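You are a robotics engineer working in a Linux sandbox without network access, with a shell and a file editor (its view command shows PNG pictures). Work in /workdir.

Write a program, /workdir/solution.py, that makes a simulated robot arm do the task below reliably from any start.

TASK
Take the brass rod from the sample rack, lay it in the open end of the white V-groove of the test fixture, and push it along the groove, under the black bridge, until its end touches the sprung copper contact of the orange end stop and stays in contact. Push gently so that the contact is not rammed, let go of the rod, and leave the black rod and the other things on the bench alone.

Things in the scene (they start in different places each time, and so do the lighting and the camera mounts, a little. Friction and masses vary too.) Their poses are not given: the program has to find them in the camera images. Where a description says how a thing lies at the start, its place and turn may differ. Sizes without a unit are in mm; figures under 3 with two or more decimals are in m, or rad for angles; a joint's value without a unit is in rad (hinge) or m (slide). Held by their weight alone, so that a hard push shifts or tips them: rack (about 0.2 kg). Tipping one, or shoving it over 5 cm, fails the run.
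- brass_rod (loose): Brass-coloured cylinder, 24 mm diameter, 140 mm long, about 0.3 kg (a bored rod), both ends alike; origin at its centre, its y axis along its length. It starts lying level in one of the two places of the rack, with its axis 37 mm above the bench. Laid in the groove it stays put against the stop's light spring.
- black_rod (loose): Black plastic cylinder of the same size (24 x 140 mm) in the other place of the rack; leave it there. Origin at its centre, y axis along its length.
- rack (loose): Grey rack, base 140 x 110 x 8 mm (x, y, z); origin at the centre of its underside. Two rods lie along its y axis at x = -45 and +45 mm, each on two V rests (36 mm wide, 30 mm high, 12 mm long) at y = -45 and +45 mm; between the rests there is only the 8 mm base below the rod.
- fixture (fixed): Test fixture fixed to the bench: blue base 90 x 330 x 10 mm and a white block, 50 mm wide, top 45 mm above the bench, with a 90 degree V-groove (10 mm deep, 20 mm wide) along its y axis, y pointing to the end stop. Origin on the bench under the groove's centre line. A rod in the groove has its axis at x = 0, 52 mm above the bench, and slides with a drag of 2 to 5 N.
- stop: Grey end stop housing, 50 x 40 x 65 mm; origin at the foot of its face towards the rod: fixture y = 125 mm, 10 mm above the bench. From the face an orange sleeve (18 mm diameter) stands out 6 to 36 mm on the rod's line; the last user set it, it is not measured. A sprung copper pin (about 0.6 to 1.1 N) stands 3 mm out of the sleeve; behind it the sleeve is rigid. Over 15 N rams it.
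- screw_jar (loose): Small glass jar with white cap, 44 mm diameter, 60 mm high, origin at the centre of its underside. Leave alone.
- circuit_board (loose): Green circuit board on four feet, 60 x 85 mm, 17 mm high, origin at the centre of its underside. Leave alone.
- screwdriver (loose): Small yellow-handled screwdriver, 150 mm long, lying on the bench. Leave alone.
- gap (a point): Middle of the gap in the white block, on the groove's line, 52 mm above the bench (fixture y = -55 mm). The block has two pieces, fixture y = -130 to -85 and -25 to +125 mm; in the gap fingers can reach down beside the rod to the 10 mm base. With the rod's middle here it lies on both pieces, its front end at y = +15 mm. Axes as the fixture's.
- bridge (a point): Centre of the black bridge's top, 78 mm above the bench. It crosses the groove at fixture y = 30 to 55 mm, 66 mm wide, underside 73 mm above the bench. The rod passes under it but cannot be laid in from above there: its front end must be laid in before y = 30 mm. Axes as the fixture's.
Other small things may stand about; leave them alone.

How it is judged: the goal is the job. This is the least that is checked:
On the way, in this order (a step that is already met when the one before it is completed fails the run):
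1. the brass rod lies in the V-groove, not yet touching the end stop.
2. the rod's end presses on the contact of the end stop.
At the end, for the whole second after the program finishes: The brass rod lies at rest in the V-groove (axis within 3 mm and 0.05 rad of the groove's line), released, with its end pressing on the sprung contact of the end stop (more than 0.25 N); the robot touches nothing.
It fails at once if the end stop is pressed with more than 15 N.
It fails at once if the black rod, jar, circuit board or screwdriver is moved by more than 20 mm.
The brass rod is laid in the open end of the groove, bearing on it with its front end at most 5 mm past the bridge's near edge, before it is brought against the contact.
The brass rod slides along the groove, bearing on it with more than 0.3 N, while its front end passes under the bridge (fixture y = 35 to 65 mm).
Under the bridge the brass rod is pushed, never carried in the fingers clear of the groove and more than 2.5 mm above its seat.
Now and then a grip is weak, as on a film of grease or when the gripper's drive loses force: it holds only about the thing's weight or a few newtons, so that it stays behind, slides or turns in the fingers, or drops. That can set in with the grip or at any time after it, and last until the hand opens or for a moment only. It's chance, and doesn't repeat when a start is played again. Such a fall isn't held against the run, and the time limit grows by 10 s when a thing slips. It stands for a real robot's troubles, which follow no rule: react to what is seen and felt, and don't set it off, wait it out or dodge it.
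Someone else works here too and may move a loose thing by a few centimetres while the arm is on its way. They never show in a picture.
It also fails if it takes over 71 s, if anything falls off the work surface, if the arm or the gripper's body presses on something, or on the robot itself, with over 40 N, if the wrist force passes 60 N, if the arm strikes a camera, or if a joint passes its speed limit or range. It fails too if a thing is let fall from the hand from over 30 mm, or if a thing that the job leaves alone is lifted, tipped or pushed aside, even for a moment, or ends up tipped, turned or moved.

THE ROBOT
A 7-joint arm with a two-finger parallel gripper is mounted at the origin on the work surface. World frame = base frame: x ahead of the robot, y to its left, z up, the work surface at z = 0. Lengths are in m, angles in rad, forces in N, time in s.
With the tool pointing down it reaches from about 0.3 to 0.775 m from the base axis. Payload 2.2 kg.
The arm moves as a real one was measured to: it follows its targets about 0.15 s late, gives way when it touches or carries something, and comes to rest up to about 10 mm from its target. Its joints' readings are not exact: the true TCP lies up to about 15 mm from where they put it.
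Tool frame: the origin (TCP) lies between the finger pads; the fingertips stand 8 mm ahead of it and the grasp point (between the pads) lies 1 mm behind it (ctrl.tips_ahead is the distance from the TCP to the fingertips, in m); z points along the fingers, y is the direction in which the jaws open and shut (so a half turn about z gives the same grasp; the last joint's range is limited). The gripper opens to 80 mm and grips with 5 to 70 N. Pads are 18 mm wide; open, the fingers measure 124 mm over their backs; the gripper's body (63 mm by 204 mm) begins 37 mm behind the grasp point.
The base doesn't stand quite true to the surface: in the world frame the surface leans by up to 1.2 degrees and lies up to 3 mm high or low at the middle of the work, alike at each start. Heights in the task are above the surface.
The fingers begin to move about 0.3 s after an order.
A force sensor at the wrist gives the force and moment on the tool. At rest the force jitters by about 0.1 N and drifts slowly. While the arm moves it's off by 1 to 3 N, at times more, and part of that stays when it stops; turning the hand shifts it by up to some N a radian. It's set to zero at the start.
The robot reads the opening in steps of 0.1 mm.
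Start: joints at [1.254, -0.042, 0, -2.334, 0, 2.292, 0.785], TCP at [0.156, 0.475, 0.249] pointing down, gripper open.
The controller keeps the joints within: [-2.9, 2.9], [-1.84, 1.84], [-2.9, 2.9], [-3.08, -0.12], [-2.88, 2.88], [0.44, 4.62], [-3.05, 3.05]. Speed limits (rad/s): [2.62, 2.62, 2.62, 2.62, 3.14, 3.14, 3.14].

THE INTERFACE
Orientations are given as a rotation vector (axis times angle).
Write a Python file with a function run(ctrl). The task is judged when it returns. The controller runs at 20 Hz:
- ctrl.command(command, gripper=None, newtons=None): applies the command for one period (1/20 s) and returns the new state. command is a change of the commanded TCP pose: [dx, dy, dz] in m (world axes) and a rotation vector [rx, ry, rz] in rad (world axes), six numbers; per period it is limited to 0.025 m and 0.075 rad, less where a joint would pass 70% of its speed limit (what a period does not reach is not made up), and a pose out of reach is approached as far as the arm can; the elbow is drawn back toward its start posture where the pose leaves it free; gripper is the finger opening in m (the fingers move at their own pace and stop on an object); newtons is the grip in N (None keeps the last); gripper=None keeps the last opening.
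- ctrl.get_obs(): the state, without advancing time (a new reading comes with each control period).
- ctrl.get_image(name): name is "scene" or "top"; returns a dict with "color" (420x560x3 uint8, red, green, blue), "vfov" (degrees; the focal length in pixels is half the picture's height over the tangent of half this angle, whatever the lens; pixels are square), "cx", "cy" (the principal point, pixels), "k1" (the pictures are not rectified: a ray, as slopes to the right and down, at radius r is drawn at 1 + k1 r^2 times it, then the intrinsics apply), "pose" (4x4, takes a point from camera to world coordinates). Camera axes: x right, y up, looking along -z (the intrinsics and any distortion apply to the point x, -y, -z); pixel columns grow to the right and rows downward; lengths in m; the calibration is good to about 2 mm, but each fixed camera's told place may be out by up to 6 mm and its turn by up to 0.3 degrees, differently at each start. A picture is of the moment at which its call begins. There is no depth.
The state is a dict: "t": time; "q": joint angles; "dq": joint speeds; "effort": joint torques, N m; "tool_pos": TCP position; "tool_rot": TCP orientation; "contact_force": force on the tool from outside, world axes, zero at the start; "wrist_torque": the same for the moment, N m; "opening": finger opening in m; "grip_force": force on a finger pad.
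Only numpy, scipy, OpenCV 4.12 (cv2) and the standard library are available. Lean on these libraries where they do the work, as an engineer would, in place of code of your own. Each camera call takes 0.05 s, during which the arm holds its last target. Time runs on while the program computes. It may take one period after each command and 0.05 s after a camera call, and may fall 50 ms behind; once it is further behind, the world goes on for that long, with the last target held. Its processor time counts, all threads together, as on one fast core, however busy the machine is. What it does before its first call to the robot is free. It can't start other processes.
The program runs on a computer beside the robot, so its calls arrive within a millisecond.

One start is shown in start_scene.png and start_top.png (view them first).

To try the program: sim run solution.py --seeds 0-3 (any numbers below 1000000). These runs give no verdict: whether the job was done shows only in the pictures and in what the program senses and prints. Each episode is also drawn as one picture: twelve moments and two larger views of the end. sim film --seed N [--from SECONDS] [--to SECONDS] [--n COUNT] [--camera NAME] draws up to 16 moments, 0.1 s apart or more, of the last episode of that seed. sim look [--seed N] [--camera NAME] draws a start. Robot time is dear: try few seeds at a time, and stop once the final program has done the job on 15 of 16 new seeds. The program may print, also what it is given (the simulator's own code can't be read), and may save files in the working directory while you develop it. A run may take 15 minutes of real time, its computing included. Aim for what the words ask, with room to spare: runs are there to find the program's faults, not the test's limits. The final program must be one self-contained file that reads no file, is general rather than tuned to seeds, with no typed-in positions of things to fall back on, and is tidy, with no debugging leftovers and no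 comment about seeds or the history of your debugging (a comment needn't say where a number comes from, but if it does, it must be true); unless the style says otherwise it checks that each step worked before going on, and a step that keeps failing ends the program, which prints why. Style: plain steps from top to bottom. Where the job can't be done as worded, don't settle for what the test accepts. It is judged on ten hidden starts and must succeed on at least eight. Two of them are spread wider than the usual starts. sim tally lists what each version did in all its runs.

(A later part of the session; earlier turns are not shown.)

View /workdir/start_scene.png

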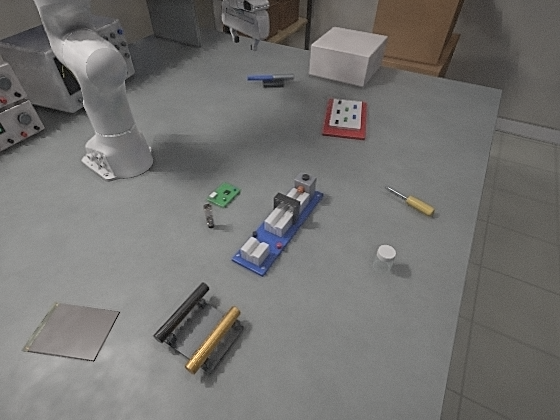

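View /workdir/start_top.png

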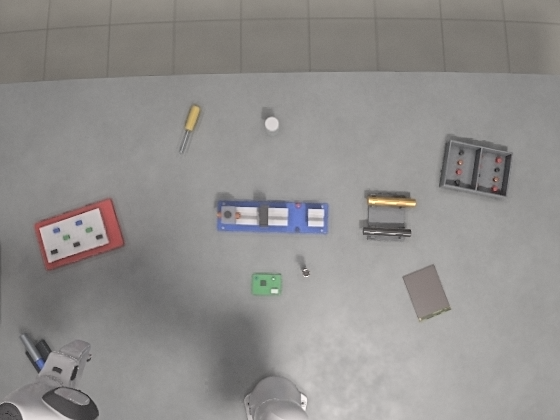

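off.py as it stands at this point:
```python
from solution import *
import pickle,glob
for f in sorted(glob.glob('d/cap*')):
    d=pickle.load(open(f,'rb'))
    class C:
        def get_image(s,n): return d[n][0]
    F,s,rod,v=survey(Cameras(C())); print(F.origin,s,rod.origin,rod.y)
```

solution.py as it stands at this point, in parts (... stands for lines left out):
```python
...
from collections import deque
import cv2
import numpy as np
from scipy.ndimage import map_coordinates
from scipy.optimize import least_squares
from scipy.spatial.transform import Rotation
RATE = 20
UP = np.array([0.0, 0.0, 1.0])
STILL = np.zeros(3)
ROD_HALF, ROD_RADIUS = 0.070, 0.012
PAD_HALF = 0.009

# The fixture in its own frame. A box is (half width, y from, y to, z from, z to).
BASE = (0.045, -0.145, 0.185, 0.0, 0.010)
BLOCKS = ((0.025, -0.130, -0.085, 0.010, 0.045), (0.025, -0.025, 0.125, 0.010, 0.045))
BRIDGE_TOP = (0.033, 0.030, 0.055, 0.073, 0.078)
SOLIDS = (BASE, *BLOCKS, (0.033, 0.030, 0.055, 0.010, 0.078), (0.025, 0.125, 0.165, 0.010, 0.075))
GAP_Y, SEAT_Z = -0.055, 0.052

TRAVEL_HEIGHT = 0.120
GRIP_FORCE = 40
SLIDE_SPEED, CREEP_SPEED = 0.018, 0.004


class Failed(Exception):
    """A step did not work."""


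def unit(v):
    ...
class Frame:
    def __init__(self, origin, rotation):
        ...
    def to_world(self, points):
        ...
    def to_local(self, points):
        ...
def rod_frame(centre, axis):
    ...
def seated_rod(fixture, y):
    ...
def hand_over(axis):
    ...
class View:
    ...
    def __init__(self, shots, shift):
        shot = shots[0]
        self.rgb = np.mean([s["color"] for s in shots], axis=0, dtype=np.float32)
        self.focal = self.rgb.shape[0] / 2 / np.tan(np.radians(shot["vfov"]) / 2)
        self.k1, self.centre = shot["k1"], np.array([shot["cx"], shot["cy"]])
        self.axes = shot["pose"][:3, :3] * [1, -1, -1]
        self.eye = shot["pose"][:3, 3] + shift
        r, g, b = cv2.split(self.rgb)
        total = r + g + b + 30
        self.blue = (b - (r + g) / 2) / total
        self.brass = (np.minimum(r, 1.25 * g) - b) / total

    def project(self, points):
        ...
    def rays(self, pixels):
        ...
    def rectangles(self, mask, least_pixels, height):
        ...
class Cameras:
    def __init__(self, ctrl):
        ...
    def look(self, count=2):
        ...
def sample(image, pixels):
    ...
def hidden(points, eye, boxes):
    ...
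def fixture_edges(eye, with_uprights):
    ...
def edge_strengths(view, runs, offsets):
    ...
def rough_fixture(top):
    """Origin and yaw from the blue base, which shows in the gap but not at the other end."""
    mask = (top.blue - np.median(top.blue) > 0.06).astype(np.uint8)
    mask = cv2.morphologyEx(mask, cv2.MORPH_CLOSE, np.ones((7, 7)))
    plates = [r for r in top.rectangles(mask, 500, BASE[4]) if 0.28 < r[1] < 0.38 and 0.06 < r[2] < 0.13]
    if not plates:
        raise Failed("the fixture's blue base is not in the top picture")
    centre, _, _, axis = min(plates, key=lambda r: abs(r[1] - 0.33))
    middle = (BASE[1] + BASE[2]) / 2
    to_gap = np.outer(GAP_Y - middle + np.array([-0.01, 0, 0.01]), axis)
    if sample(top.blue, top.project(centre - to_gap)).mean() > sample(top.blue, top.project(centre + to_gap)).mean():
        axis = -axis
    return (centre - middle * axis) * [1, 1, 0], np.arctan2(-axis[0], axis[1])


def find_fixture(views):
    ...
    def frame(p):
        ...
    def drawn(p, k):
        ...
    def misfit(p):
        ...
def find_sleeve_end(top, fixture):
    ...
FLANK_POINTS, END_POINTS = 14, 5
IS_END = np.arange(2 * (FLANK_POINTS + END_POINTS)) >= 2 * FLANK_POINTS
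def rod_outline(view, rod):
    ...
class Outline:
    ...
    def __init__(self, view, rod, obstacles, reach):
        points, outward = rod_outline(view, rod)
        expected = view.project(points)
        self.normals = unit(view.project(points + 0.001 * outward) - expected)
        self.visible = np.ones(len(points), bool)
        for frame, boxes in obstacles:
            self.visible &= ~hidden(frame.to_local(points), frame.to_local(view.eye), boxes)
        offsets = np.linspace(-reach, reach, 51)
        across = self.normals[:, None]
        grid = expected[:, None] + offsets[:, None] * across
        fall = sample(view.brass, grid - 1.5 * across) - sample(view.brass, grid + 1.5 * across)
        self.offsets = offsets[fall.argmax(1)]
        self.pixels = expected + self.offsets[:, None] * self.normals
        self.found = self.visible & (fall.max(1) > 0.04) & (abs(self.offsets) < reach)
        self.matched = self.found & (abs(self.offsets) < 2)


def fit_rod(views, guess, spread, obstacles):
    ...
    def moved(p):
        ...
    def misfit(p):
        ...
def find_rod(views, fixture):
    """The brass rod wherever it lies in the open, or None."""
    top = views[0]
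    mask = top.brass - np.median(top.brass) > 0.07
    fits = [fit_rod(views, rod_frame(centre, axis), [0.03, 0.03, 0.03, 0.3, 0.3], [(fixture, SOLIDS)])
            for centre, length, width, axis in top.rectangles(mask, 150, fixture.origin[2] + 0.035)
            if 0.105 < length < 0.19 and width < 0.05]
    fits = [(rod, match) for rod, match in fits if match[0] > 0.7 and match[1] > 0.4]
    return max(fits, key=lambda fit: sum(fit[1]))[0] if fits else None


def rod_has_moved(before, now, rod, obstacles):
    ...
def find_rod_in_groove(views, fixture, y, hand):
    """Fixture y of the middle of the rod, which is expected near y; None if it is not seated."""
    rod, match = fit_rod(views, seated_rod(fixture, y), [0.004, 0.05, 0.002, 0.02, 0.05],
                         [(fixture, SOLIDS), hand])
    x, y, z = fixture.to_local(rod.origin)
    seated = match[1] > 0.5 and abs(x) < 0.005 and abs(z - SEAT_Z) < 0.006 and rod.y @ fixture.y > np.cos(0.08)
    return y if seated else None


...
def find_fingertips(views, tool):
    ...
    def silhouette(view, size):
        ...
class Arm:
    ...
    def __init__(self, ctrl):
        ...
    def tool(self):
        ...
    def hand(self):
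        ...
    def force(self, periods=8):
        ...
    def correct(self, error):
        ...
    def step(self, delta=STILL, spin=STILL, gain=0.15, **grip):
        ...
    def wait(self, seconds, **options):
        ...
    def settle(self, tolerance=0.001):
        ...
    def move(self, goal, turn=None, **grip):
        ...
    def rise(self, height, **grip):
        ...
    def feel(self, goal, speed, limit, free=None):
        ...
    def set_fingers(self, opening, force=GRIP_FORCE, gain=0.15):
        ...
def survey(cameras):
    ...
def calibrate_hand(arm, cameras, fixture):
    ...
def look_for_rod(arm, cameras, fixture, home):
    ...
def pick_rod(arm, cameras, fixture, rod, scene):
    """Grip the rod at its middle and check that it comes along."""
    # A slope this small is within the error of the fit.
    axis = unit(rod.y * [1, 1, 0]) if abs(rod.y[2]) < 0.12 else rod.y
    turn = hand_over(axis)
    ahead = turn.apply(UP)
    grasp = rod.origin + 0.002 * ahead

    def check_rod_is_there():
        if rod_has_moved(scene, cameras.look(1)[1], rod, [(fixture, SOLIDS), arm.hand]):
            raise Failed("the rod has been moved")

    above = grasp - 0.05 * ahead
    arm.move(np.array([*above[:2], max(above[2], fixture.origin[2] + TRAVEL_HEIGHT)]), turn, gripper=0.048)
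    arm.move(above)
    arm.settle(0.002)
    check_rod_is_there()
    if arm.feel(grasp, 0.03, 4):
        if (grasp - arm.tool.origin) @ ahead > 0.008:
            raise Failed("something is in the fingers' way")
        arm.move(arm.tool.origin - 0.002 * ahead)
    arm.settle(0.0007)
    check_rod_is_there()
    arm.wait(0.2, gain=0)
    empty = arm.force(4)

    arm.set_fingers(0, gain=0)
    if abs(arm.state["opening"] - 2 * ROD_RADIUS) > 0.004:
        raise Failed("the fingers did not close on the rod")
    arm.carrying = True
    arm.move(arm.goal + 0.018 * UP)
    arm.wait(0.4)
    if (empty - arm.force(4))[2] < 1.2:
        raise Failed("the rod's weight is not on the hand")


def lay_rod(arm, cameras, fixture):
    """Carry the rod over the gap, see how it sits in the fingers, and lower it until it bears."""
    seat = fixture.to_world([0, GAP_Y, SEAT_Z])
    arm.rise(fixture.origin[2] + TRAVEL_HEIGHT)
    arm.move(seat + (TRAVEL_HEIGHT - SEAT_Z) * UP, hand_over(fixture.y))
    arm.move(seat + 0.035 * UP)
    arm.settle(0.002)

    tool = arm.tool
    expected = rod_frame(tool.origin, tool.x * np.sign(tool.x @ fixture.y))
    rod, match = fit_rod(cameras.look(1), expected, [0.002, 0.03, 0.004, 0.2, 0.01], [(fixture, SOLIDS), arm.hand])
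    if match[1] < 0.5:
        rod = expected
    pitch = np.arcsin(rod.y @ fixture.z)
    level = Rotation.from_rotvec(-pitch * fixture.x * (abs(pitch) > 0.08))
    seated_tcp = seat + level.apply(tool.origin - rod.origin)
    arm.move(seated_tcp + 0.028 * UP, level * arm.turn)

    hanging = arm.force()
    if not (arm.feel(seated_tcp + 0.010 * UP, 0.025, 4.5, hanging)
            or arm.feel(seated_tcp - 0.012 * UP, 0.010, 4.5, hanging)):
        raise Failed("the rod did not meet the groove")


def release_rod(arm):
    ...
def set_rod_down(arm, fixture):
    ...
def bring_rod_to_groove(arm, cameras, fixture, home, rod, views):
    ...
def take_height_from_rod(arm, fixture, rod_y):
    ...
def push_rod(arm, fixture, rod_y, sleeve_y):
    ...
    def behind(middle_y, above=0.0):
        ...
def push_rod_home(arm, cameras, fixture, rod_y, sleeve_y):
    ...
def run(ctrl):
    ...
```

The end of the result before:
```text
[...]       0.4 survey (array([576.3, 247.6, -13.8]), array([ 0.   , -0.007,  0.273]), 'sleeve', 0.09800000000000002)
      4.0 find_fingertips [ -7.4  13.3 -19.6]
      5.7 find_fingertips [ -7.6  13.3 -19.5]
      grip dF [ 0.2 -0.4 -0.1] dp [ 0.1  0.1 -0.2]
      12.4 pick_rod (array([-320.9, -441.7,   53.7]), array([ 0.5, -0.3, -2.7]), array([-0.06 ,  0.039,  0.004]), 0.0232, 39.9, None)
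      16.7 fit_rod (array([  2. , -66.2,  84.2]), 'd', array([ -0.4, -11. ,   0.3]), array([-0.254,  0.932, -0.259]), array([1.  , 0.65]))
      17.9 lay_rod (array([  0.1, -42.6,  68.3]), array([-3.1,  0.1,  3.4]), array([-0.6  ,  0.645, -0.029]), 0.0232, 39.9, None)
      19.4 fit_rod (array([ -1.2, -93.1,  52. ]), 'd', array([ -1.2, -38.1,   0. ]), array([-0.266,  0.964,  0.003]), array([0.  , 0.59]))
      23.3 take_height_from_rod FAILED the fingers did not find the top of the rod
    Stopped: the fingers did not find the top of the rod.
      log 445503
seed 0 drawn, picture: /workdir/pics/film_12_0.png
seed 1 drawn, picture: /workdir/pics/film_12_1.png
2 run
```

```bash
cd /workdir; cat > v3.py <<'E'
from solution import *
import pickle,sys
def load(k):
    L,I,(o,m)=pickle.load(open('d/r_%s.pkl'%k,'rb'))
    looks=[];cur=None
    for ob,n,i in I:
        if n=='top' and (cur is None or cur['scene']): cur={'top':[],'scene':[],'o':ob}; looks.append(cur)
        cur[n].append(i)
    return L,looks,Frame(o,Rotation.from_matrix(m))
def crop(v,p,Z=4,S=(90,90),pts=None,br=False):
    o=(v.project(p)-np.array(S)/2).astype(int).clip(0)
    src=v.rgb*1.3 if not br else np.dstack([v.brass*1200]*3)
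    im=cv2.resize(np.pad(src,((0,200),(0,200),(0,0)))[o[1]:o[1]+S[1],o[0]:o[0]+S[0],::-1],None,fx=Z,fy=Z,interpolation=cv2.INTER_CUBIC).clip(0,255).astype('uint8')
    if pts is not None:
        for q in (pts-o+.5)*Z-.5: cv2.circle(im,tuple(q.round().astype(int)),2,(0,0,255),-1)
    return im
if __name__=='__main__':
    rows=[]
    for k in sys.argv[1:]:
        L,looks,F=load(k)
        ls=[l for l in looks if np.linalg.norm(l['o']['tool_pos']-F.origin)<.2 and l['o']['t']>8][:4]
        ls+=[ls[-1]]*(4-len(ls))
        for n in('scene','top'): rows.append(np.hstack([crop(View(l[n],0),F.to_world([0,-.05,.07]),5) for l in ls]))
    cv2.imwrite('d/a.png',np.vstack(rows))
E
python3 v3.py 462970 445503
```

View /workdir/d/a.png

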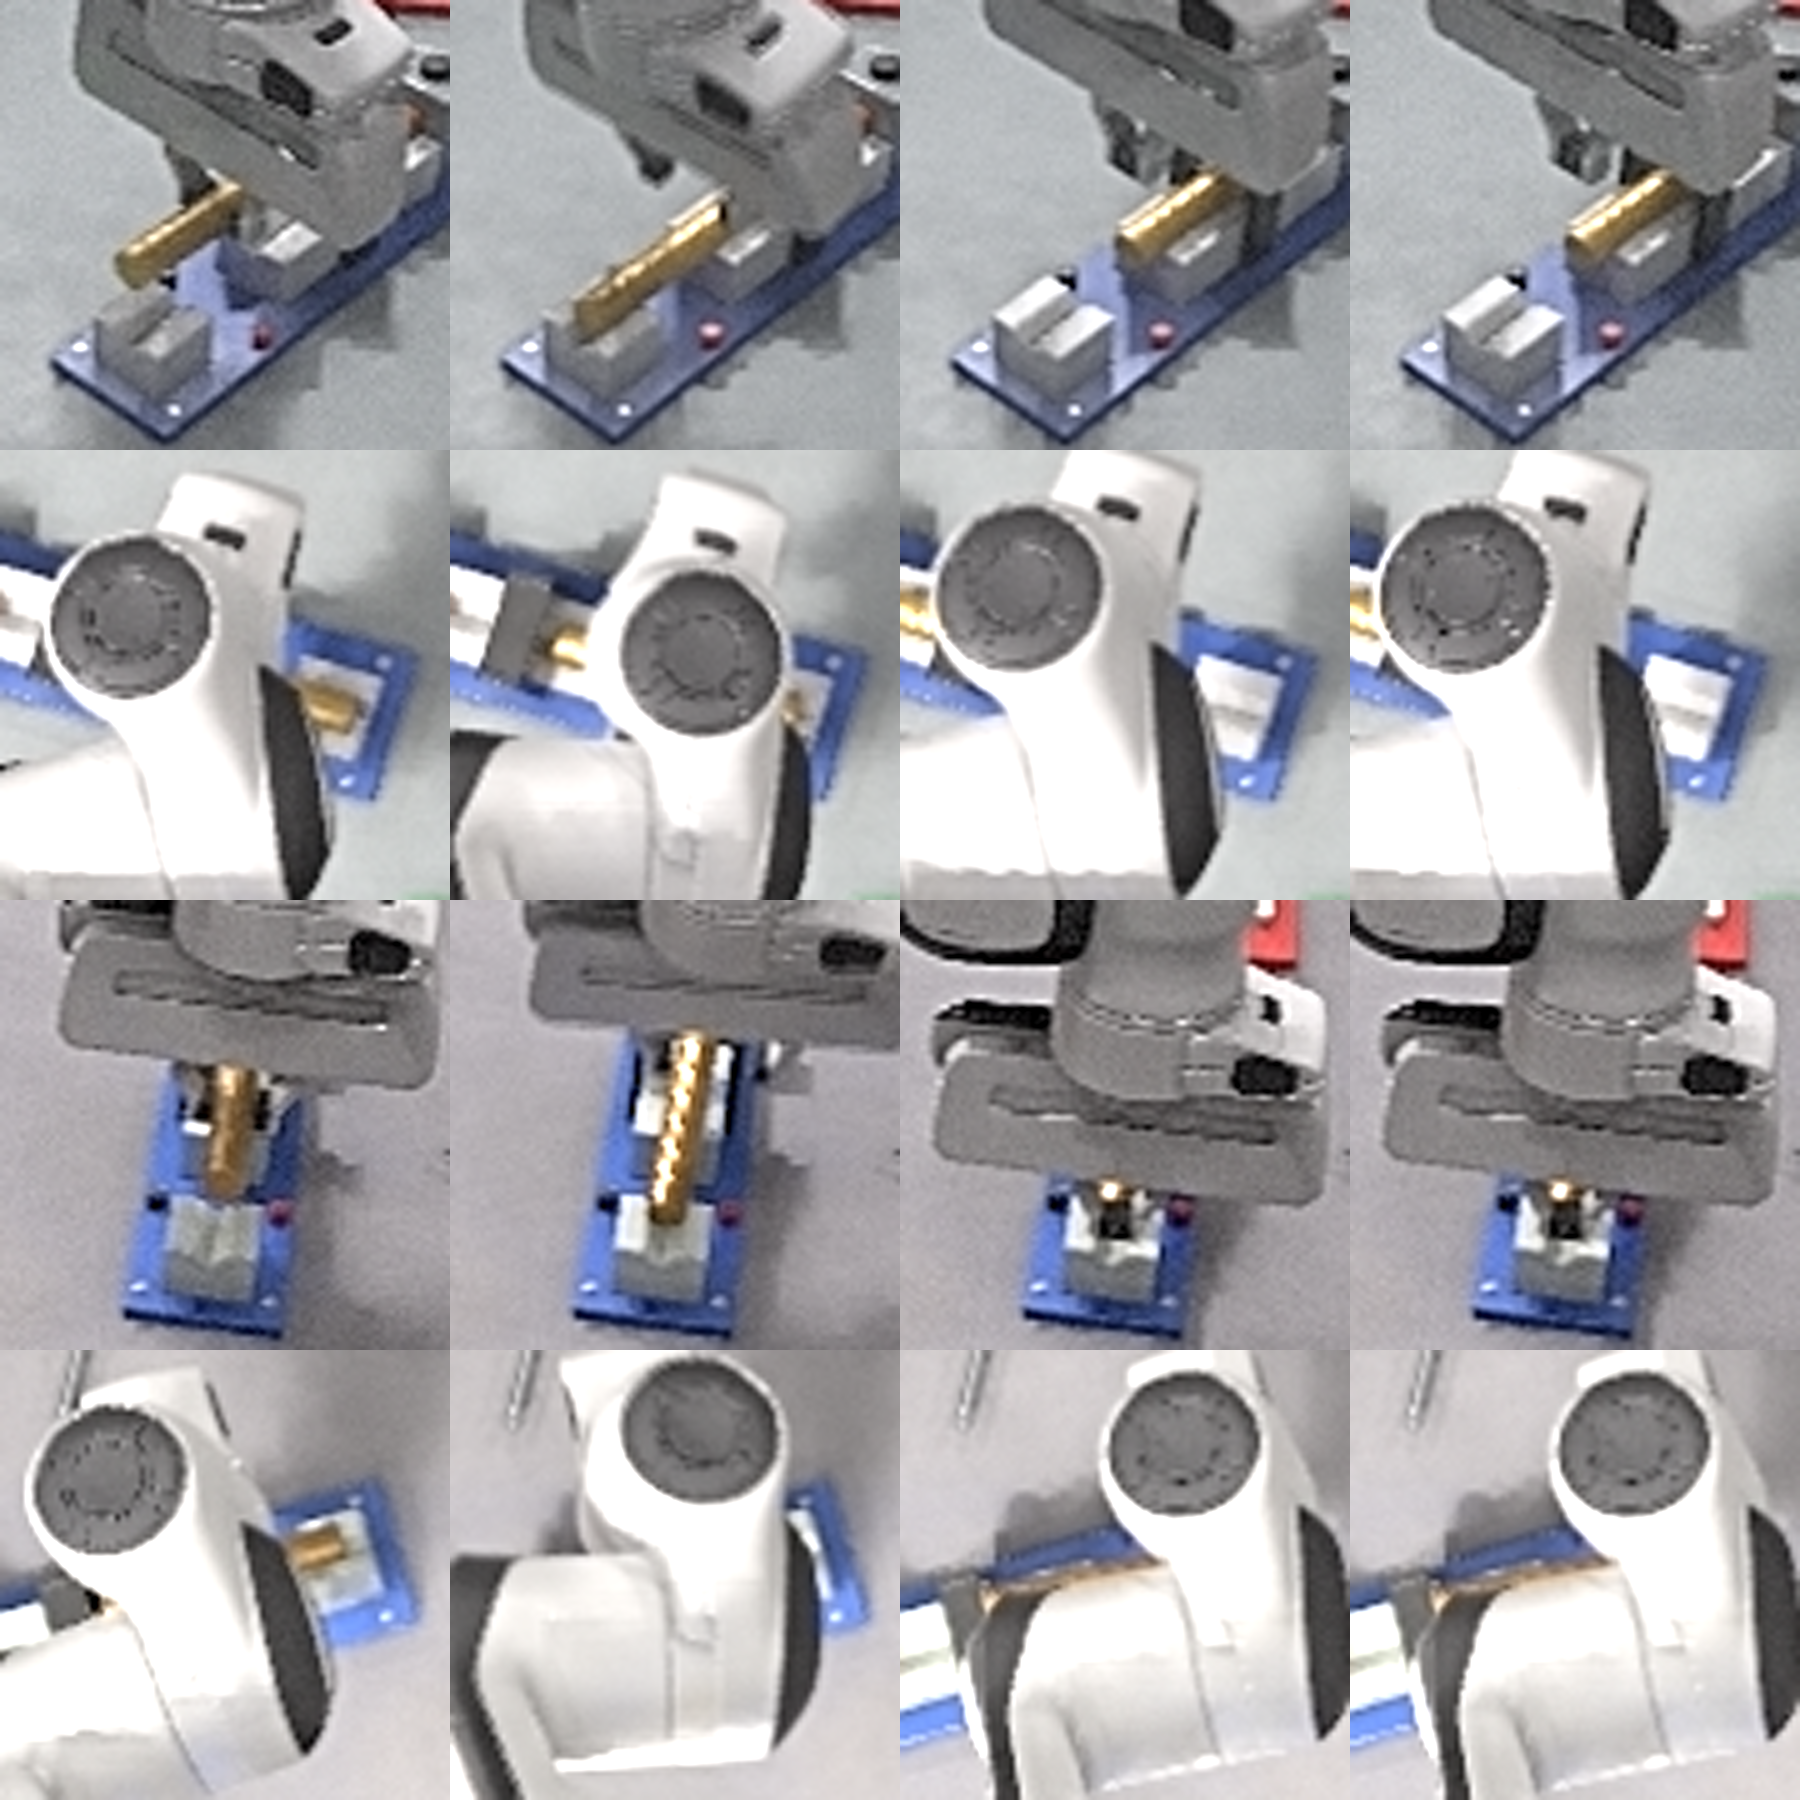

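```bash
cd /workdir; python3 - <<'E'
s=open('solution.py').read()
s=s.replace("""        self.blue = (b - (r + g) / 2) / total
        self.brass = (np.minimum(r, 1.25 * g) - b) / total
""","""        blue, brass = (b - (r + g) / 2) / total, (np.minimum(r, 1.25 * g) - b) / total
        # Most of the picture is grey bench, so the medians are the light's own tint.
        self.blue = blue - np.median(blue[::8, ::8])
        self.brass = np.clip(brass - np.median(brass[::8, ::8]), 0.01, 0.15)
""")
s=s.replace("top.blue - np.median(top.blue) >","top.blue >").replace("top.brass - np.median(top.brass) >","top.brass >")
s=s.replace("(fall.max(1) > 0.04)","(fall.max(1) > 0.05)")
open('solution.py','w').write(s)
E
cat > v4.py <<'E'
from v3 import *
rows=[]
for k in sys.argv[1:]:
    L,looks,F=load(k)
    F,sh=find_fixture([View(looks[0][n],0) for n in('top','scene')])
    mk=lambda l:[View(l[n],s) for n,s in zip(('top','scene'),sh)]
    def arm(l,off):
        class C:
            def get_obs(s): return l['o']
        a=Arm(C()); a.offset=off; return a
    a=arm(looks[1],np.zeros(3)); off=find_fingertips(mk(looks[1]),a.tool)-a.tool.origin
    print(k,off, F.to_local(find_rod(mk(looks[0]),F).origin),find_rod(mk(looks[0]),F).y)
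    ls=[l for l in looks if np.linalg.norm(l['o']['tool_pos']-F.origin)<.2 and l['o']['t']>8][:2]
    row=[]
    for j,l in enumerate(ls):
        a=arm(l,off); tool=a.tool; ob=[(F,SOLIDS),a.hand]; vs=mk(l)
        if j==0:
            g=rod_frame(tool.origin, tool.x * np.sign(tool.x @ F.y)); rod,m=fit_rod(vs,g,[0.002, 0.03, 0.004, 0.2, 0.01],ob)
        else:
            g=seated_rod(F,GAP_Y); rod,m=fit_rod(vs,g,[0.004, 0.05, 0.002, 0.02, 0.05],ob)
        print((g.to_local(rod.origin)*1e3).round(1),(rod.y@g.matrix).round(3),np.round(m,2))
        for v in vs:
            o=Outline(v,rod,ob,4)
            row.append(np.vstack([crop(v,rod.origin,6,(75,75),o.pixels[o.found],True),crop(v,rod.origin,6,(75,75),v.project(rod_outline(v,rod)[0])[o.visible])]))
    rows.append(np.hstack(row))
cv2.imwrite('d/a.png',np.vstack(rows))
E
python3 v4.py 462970 445503; python3 off.py
```

View /workdir/d/a.png

```text
462970 [-0.0035955   0.00173684  0.00238623] [ 0.12929997 -0.39837306  0.03637478] [-0.07645635  0.99660339 -0.03059602]
[-1.9 -1.2  1.5] [ 0.001  0.996 -0.086] [1. 1.]
[-1.6  8.2  0.2] [-0.003  1.     0.   ] [0. 1.]
445503 [-0.0073723   0.01268397 -0.01911901] [-0.32523515 -0.43743929  0.04294155] [-0.09290195  0.99545197  0.02108548]
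[-0.5  4.6  0.2] [ 0.     0.995 -0.098] [0.88 1.  ]
[-0.   1.5  0. ] [0.024 1.    0.   ] [0.   0.96]
[0.5571065  0.17324475 0.00663891] 0.089 [ 0.56520317 -0.24570182  0.0473441 ] [-0.07460195  0.99683824 -0.02735099]
[ 0.45827442  0.15401987 -0.00235661] 0.11200000000000003 [ 0.50384251 -0.23059874  0.03933251] [ 0.04356793  0.99886789 -0.01909912]
[0.57400839 0.05993518 0.00539865] 0.10200000000000002 [ 0.59378299 -0.22171364  0.0453813 ] [-0.04313753  0.99841861 -0.03604766]
[ 0.57582894  0.24770951 -0.01395916] 0.09800000000000002 [ 0.38079367 -0.26171958  0.02714083] [-0.09503258  0.99528582  0.01936362]
```

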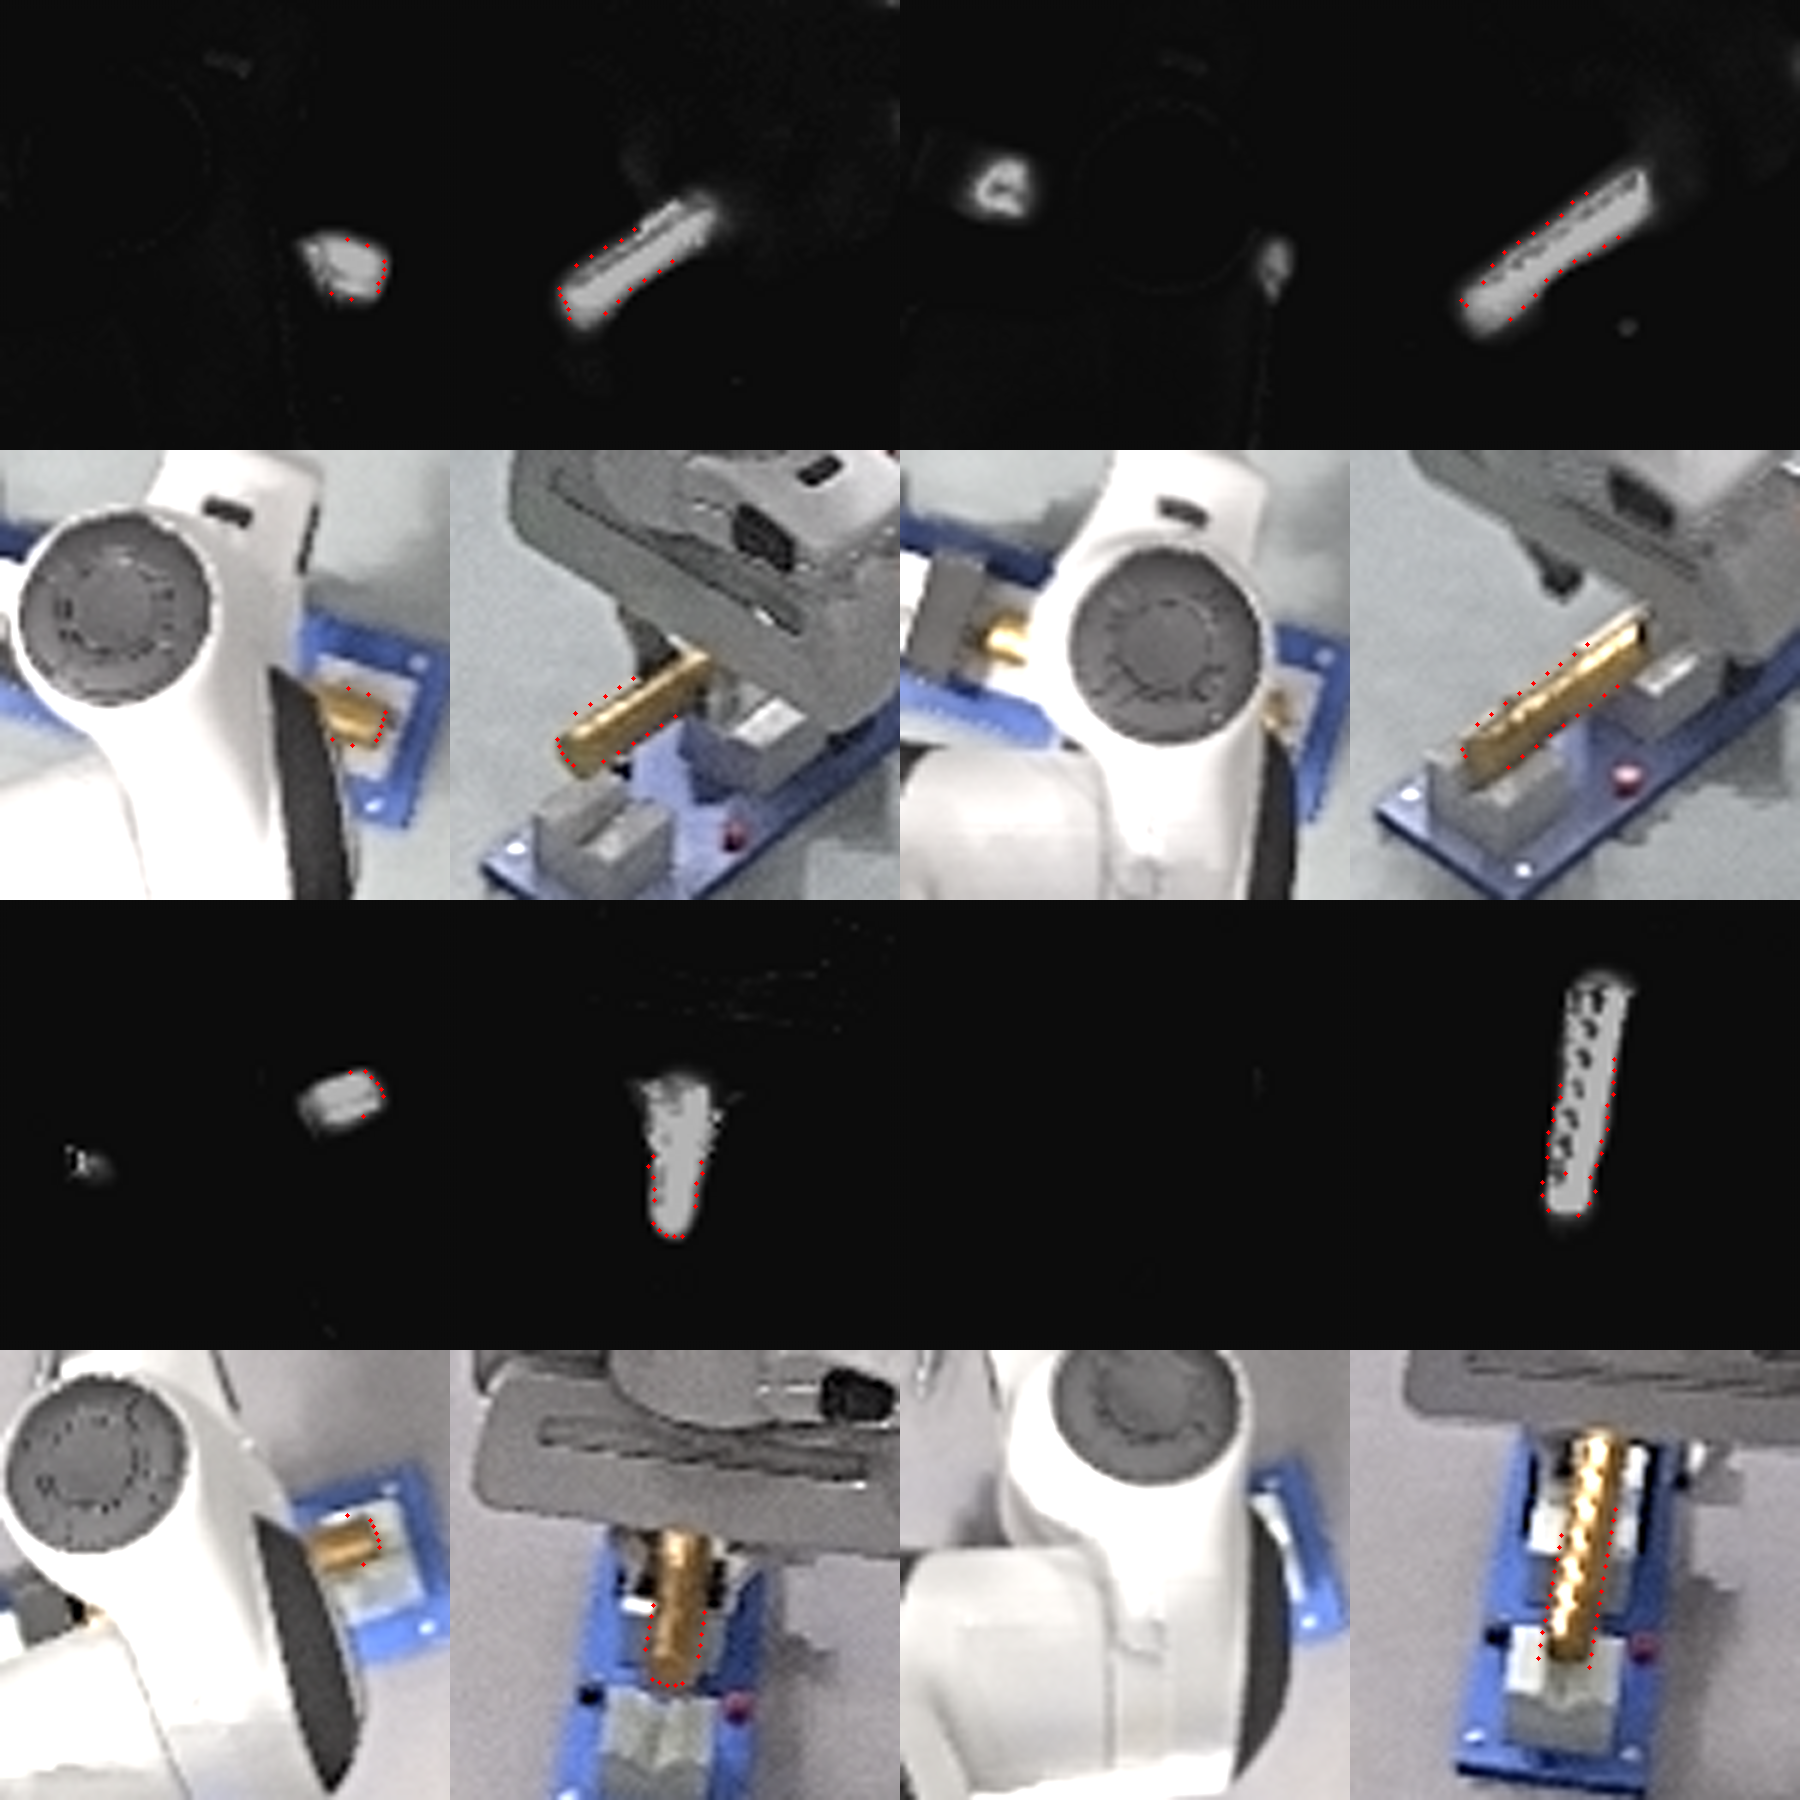

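```bash
cd /workdir; python3 - <<'E'
s=open('solution.py').read()
s=s.replace("""        self.brass = np.clip(brass - np.median(brass[::8, ::8]), 0.01, 0.15)
""","""        brass = np.clip(brass - np.median(brass[::8, ::8]), 0.01, 0.15)
        self.brass = cv2.morphologyEx(brass, cv2.MORPH_CLOSE, np.ones((4 + 1, 4 + 1)))  # fills the glints
""".replace("4 + 1","5"))
s=s.replace("""SOLIDS = (BASE, *BLOCKS, (0.033, 0.030, 0.055, 0.010, 0.078), (0.025, 0.125, 0.165, 0.010, 0.075))
""","""BRIDGE = (0.033, 0.030, 0.055, 0.010, 0.078)
STOP = (0.025, 0.125, 0.165, 0.010, 0.075)
SOLIDS = (BASE, *BLOCKS, BRIDGE, STOP)
HIDES_ROD = (BASE, *((*block[:4], 0.035) for block in BLOCKS), BRIDGE, STOP)  # blocks only up to the groove
""")
s=s.replace("(fixture, SOLIDS)","(fixture, HIDES_ROD)")
s=s.replace("rod_frame(tool.origin, tool.x *","rod_frame(tool.origin - GRIP_DEPTH * tool.z, tool.x *")
s=s.replace("grasp = rod.origin + 0.002 * ahead","grasp = rod.origin + GRIP_DEPTH * ahead")
s=s.replace("GRIP_FORCE = 40\n","GRIP_FORCE = 40\nGRIP_DEPTH = 0.003  # the rod's axis behind the TCP\n")
s=s.replace("(abs(pitch) > 0.08)","(abs(pitch) > 0.15)")
open('solution.py','w').write(s)
E
sed -i 's/SOLIDS/HIDES_ROD/; s/rod_frame(tool.origin,/rod_frame(tool.origin-.003*tool.z,/' v4.py; python3 v4.py 462970 445503; python3 off.py
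cat > lg.py <<'E'
from v3 import *
L,looks,F=load(sys.argv[1]); a,b,n=float(sys.argv[2]),float(sys.argv[3]),int(sys.argv[4])
for o in [o for o in L if isinstance(o,dict) and a<=o['t']<=b][::n]:
    print('%.2f'%o['t'],(F.to_local(o['tool_pos'])*1e3).round(1),(o['contact_force']@F.matrix).round(1),round(o['opening']*1e3,1),round(o['grip_force'],1))
E
python3 lg.py 462970 5.7 34.5 4
```

```text
462970 [-0.0035955   0.00173684  0.00238623] [ 0.12937705 -0.3985209   0.03624377] [-0.07711521  0.99635934 -0.03634996]
[-1.5 -1.2  0.7] [ 0.001  0.999 -0.038] [1. 1.]
[-1.5  6.   0.2] [-0.003  1.     0.   ] [0. 1.]
445503 [-0.0073723   0.01268397 -0.01911901] [-0.32550906 -0.43759456  0.04228435] [-0.10668228  0.99429063  0.00224589]
[-0.6  4.8  0.2] [ 0.001  0.999 -0.049] [0.88 1.  ]
[ 0.9 20.   0. ] [ 0.008  1.    -0.   ] [0. 1.]
[0.5571065  0.17324475 0.00663891] 0.089 [ 0.5650653  -0.24547676  0.04634193] [-0.07947434  0.99551089 -0.05139942]
[ 0.45827442  0.15401987 -0.00235661] 0.11300000000000003 [ 0.50379619 -0.23066374  0.03928513] [ 0.04372596  0.99881814 -0.02122171]
[0.57400839 0.05993518 0.00539865] 0.10200000000000002 [ 0.5938312  -0.22153931  0.04531057] [-0.04267473  0.99853558 -0.03325014]
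[ 0.57582894  0.24770951 -0.01395916] 0.09800000000000002 [ 0.38062627 -0.26198599  0.02668152] [-0.10607918  0.99433943  0.00602596]
5.73 [  12.3 -238.5  158.8] [-0.2 -0.5 -0.3] 0.4 0.0
5.93 [  13.1 -242.4  159. ] [-0.   1.2  0. ] 0.4 0.0
6.13 [  23.6 -263.8  159.2] [-2.   0.3 -0.8] 11.3 0.0
6.33 [  45.1 -302.5  157.6] [-2.1 -1.8  1.7] 31.1 0.0
6.53 [  72.8 -344.8  148.8] [-1.8 -2.6  0.4] 47.1 0.0
6.73 [ 101.8 -379.3  135.9] [-0.3 -1.6  0.5] 48.0 0.0
6.93 [ 120.7 -402.7  124.7] [ 0.  -1.   0.6] 48.0 0.0
7.13 [ 128.3 -402.7  119.3] [-0.7 -0.4  1.6] 48.0 0.0
7.33 [ 127.  -394.7   99.8] [ 0.1  0.2 -0. ] 48.0 0.0
7.53 [ 131.3 -397.5   82. ] [-0.3  0.5 -0.9] 48.0 0.0
7.73 [ 137.3 -400.3   82.9] [-0.5  0.3  0.3] 48.0 0.0
7.93 [ 138.1 -399.6   83.4] [-0.3  0.5  0.1] 48.0 0.0
8.13 [ 137.7 -399.1   83.2] [-0.2 -0.  -0.1] 48.0 0.0
8.33 [ 136.5 -399.1   82.2] [-0.1 -0.6  0.3] 48.0 0.0
8.53 [ 135.2 -399.1   81.2] [-0.5  0.2 -0. ] 48.0 0.0
8.83 [ 134.3 -399.    80.5] [-0.4  0.  -0.2] 48.0 0.0
9.03 [ 131.1 -398.6   77.9] [-0.3 -0.6  0.9] 48.0 0.0
9.23 [ 128.4 -398.3   75.2] [-0.6 -0.   0.2] 48.0 0.0
9.43 [ 129.2 -398.4   68. ] [-0.4  0.3  0.8] 48.0 0.0
9.63 [ 130.2 -398.6   58. ] [ 0.6 -0.2  0.2] 48.0 0.0
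9.83 [ 131.8 -398.8   52. ] [-0.4  0.   0.4] 48.0 0.0
10.03 [ 133.4 -399.    47.5] [-0.4  0.7 -0.4] 48.0 0.0
10.23 [ 133.8 -399.    41.2] [-1.2  0.2  0.1] 48.0 0.0
10.43 [ 133.8 -399.    34.7] [-0.2  0.2  0. ] 48.0 0.0
10.63 [ 134.5 -399.    32.5] [-0.2 -0.3  0.3] 48.0 0.0
10.83 [ 135.1 -399.1   32.9] [-0.5 -0.1  0.1] 48.0 0.0
11.03 [ 135.1 -399.1   32.9] [-0.4 -0.1  0.3] 48.0 0.0
11.23 [ 135.1 -399.1   32.9] [-0.4  0.2  0. ] 48.0 0.0
11.43 [ 135.1 -399.1   32.9] [-0.5  0.2  0.1] 48.0 0.0
11.73 [ 135.1 -399.1   32.9] [-0.3  0.1  0.1] 48.0 0.0
11.93 [ 135.1 -399.1   32.9] [-0.4 -0.   0.1] 48.0 0.0
12.13 [ 135.1 -399.1   32.9] [-0.5 -0.  -0. ] 48.0 0.0
12.33 [ 135.1 -399.1   32.9] [-0.3  0.1  0.2] 32.2 0.0
12.53 [ 134.7 -399.1   32.7] [-0.7 -0.   1.1] 23.2 40.0
12.73 [ 135.  -399.2   33.1] [-0.7 -0.2 -4.1] 23.2 40.0
12.93 [ 138.8 -399.5   41.4] [-0.1 -0.3 -3.6] 23.2 40.0
13.13 [ 139.2 -399.5   46.4] [-0.3 -0.1 -3.2] 23.2 40.0
13.33 [ 136.2 -399.    47.5] [-0.6 -0.1 -4.4] 23.2 40.0
13.53 [ 138.3 -399.2   63.4] [-1.4  1.4 -6.2] 23.2 40.0
13.73 [ 140.9 -399.5  102.1] [-0.8  0.1 -2.2] 23.2 40.0
13.93 [ 135.9 -397.9  118.2] [-0.8 -1.5 -2.1] 23.2 40.0
14.13 [ 125.6 -375.2  109.4] [-0.6 -1.8 -4.4] 23.2 40.0
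14.33 [ 108.5 -317.5  109.5] [ 0.3 -0.4 -2.3] 23.2 40.0
14.53 [  80.5 -244.1  112.5] [ 0.4  1.2 -3. ] 23.2 40.0
14.73 [  48.5 -169.8  114.3] [-0.8 -0.5 -3.2] 23.2 40.0
14.93 [  21.1 -106.4  116.1] [-0.7  0.3 -4.1] 23.2 40.0
15.13 [  2.  -66.1 116.9] [-2.7  1.4 -4. ] 23.2 40.0
15.33 [ -4.  -53.6 117.5] [-1.1  1.3 -4.3] 23.2 40.0
15.53 [  0.4 -60.6 110.3] [-0.1 -0.9 -2.6] 23.2 40.0
15.73 [  0.6 -61.2  86.5] [ 0.8  0.4 -4.7] 23.2 40.0
15.93 [  2.8 -55.8  83.2] [-0.2  0.3 -4. ] 23.2 40.0
16.30 [  6.9 -54.4  86.2] [-0.3 -0.1 -4. ] 23.2 40.0
16.50 [  2.8 -47.2  82.1] [-0.3  1.2 -3. ] 23.2 40.0
16.70 [  0.1 -51.   75.1] [-0.5 -0.5 -3.9] 23.2 40.0
16.90 [ -0.9 -48.   73.2] [ 0.8  0.4 -3.3] 23.2 40.0
17.10 [ -2.8 -44.6  69.2] [ 0.2  0.7 -2.8] 23.2 40.0
17.30 [ -3.  -45.6  63.7] [-0.4  0.4 -1.1] 23.2 40.0
17.50 [ -2.6 -45.6  63.1] [ 0.   0.2 -0.2] 23.2 40.0
17.70 [ -2.3 -45.7  62. ] [-0.2  0.7  1.3] 23.2 40.0
17.90 [ -0.4 -46.4  60.1] [1.1 1.  2.4] 23.2 40.0
18.10 [  0.8 -46.8  59. ] [-0.2 -0.2  0.5] 25.4 0.0
18.30 [ -0.4 -47.3  56. ] [0.2 0.2 0.2] 42.2 0.0
18.50 [ -0.4 -47.3  56. ] [ 0.  -0.3  0.3] 44.0 0.0
18.70 [  1.8 -46.3  57.8] [ 0.1 -0.  -0.8] 44.0 0.0
18.90 [ 10.3 -43.2  79.2] [ 0.4  0.6 -0. ] 44.0 0.0
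19.30 [  4.2 -46.8  99.1] [-1.2  0.2  0.3] 44.0 0.0
19.50 [  2.7 -67.   90.7] [-0.   0.1  0. ] 37.8 0.0
19.70 [  3.4 -81.7  88.5] [ 0.1 -0.3 -0.6] 18.3 0.0
19.90 [  4.  -82.4  92.9] [-0.8 -0.1  0.2] 1.2 0.0
20.10 [  4.7 -84.3  94. ] [ 0.1 -0.1 -0. ] 0.4 0.0
20.30 [  4.9 -84.9  94. ] [0.  0.3 0.2] 0.4 0.0
20.50 [  3.4 -85.6  92.7] [-0.1 -0.  -0. ] 0.4 0.0
20.70 [  1.3 -86.6  89.4] [ 0.5  0.3 -0.4] 0.4 0.0
20.90 [  0.  -87.   84.1] [-0.1  0.  -0.4] 0.4 0.0
21.10 [  1.6 -85.9  79.8] [0.3 0.3 0.3] 0.4 0.0
21.30 [  3.5 -84.5  76.8] [-0.4  0.7 -0.1] 0.4 0.0
21.50 [  4.6 -83.7  74.2] [-0.2  0.3 -0.1] 0.4 0.0
21.70 [  4.6 -83.4  71.4] [-0.3 -0.1  0. ] 0.4 0.0
21.90 [  4.3 -83.4  68.6] [-0.2  0.2  0.4] 0.4 0.0
22.10 [  4.5 -83.3  68.3] [-2.1 -1.3  3.8] 0.4 1.6
22.30 [  8.3 -81.4  71.2] [0.2 0.9 0.2] 0.4 0.0
22.50 [ 10.2 -87.1  72.6] [-0.7  1.7  0.7] 0.4 0.0
22.70 [  11.3 -124.6   73.4] [-0.2 -0.3  1. ] 0.4 0.0
22.90 [   7.6 -142.7   78.1] [-0.2 -0.   0.6] 0.4 0.0
23.10 [   1.  -138.8   77. ] [-0.6  0.8  0.2] 0.4 0.0
23.30 [  -0.9 -138.7   75.1] [-0.2  0.1  0.5] 0.4 0.0
23.50 [  -0.7 -138.5   70.6] [-0.5  1.1 -0. ] 0.4 0.0
23.70 [  -0.7 -138.3   61.9] [-1.2 -0.1  0.3] 0.4 0.0
23.90 [   2.5 -138.1   56.1] [ 0.1  0.4 -0.3] 0.4 0.0
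24.10 [   5.9 -137.7   55.5] [-0.1  0.5 -0.1] 0.4 0.0
24.30 [   6.5 -135.8   56.2] [0.3 0.  0. ] 0.4 0.0
24.50 [   5.1 -130.7   56.3] [-0.1 -0.4  0. ] 0.4 0.0
24.70 [   4.6 -127.2   56.1] [-1.  -1.5  1.1] 0.4 0.9
24.90 [   4.5 -125.    56.1] [-1.  -1.5  0.7] 0.4 0.8
25.10 [   4.5 -120.2   56.1] [-0.4 -1.3  0.2] 0.4 0.7
25.30 [   4.5 -115.9   56.1] [-0.1 -1.7  0.7] 0.4 0.7
25.50 [   4.5 -112.8   56.1] [ 0.3 -1.3  0.3] 0.4 0.7
25.70 [   4.5 -109.3   56.1] [-0.1 -1.7  0.5] 0.4 0.7
25.90 [   4.4 -105.7   56.1] [ 0.4 -1.1 -0. ] 0.4 0.7
26.10 [   4.4 -102.1   56.1] [ 0.8 -1.4  0.5] 0.4 0.6
26.30 [  4.3 -98.6  56.1] [ 0.8 -1.  -0.6] 0.4 0.6
26.50 [  4.3 -95.1  56.1] [ 0.7 -1.1 -0.1] 0.4 0.6
26.70 [  4.1 -91.5  56.1] [ 0.6 -0.9 -0.7] 0.4 0.6
26.90 [  4.2 -88.   56.2] [ 0.6 -1.2 -0.7] 0.4 0.6
27.10 [  4.2 -84.5  56.3] [ 1.4 -0.9 -0.6] 0.4 0.6
27.30 [  4.2 -81.   56.3] [ 1.3 -1.  -1. ] 0.4 0.6
27.50 [  4.2 -77.4  56.3] [ 0.9 -0.6  0.1] 0.4 0.6
27.70 [  4.2 -74.   56.3] [ 0.8 -1.  -0.5] 0.4 0.6
27.90 [  4.2 -73.   56.2] [ 0.7 -1.3 -0.3] 0.4 0.6
28.10 [  4.2 -72.6  56.2] [ 0.9 -1.2 -0.2] 0.4 0.6
28.30 [  4.2 -71.5  56.2] [ 0.5 -0.9 -0.2] 0.4 0.6
28.50 [  4.2 -70.5  56.2] [ 0.7 -1.4 -0.4] 0.4 0.6
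28.70 [  4.2 -69.8  56.3] [ 0.9 -1.1 -0.2] 0.4 0.6
28.90 [  4.2 -69.   56.2] [ 0.8 -1.2 -0.3] 0.4 0.6
29.10 [  4.2 -68.2  56.3] [ 0.8 -1.  -0.2] 0.4 0.6
29.30 [  4.2 -67.4  56.3] [ 0.7 -1.2 -0.3] 0.4 0.6
29.50 [  4.2 -66.6  56.3] [ 0.6 -0.8 -0.2] 0.4 0.6
29.70 [  4.2 -65.8  56.3] [ 1.  -1.1 -0.7] 0.4 0.6
29.90 [  4.2 -65.   56.3] [ 0.8 -0.9 -0.6] 0.4 0.6
30.10 [  4.2 -64.2  56.3] [ 0.7 -1.3 -0. ] 0.4 0.6
30.30 [  4.2 -63.4  56.3] [ 0.9 -1.1 -0.3] 0.4 0.6
30.50 [  4.2 -62.6  56.3] [ 0.9 -1.  -0.3] 0.4 0.6
30.70 [  4.2 -61.9  56.3] [ 0.6 -1.  -0.2] 0.4 0.6
30.90 [  4.2 -61.   56.3] [ 0.8 -1.2 -0. ] 0.4 0.6
31.10 [  4.2 -60.2  56.3] [ 0.7 -1.2  0.2] 0.4 0.6
31.30 [  4.2 -59.4  56.3] [ 0.7 -0.9 -0. ] 0.4 0.6
31.50 [  4.2 -58.6  56.3] [ 0.6 -1.   0. ] 0.4 0.6
31.70 [  4.2 -57.9  56.3] [ 0.7 -1.1 -0. ] 0.4 0.6
31.90 [  4.2 -57.1  56.3] [ 0.6 -1.2 -0.3] 0.4 0.6
32.10 [  4.2 -56.6  56.3] [ 0.7 -1.8  0. ] 0.4 0.9
32.30 [  4.2 -56.3  56.3] [ 1.  -1.9  0. ] 0.4 1.0
32.50 [  4.1 -55.1  56.3] [ 0.5 -1.6  0.4] 0.4 1.1
32.70 [  4.1 -54.1  56.3] [ 0.8 -2.2  0.4] 0.4 1.2
32.90 [  4.2 -53.6  56.3] [ 0.4 -2.7  0.4] 0.4 1.4
33.10 [  4.1 -53.5  56.3] [ 0.4 -3.7  0.9] 0.4 1.9
33.30 [  4.1 -53.5  56.3] [ 0.5 -5.   0.8] 0.4 2.5
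33.50 [  4.3 -53.7  56.3] [-0.6 -1.6  0.9] 0.4 0.9
33.70 [  5.5 -56.5  56. ] [0.3 0.3 0.3] 0.4 0.0
33.90 [  8.7 -55.8  63.4] [ 0.8 -0.4 -0.9] 0.4 0.0
34.10 [ 13.2 -54.  100.5] [0.4 0.1 1.7] 0.4 0.0
```

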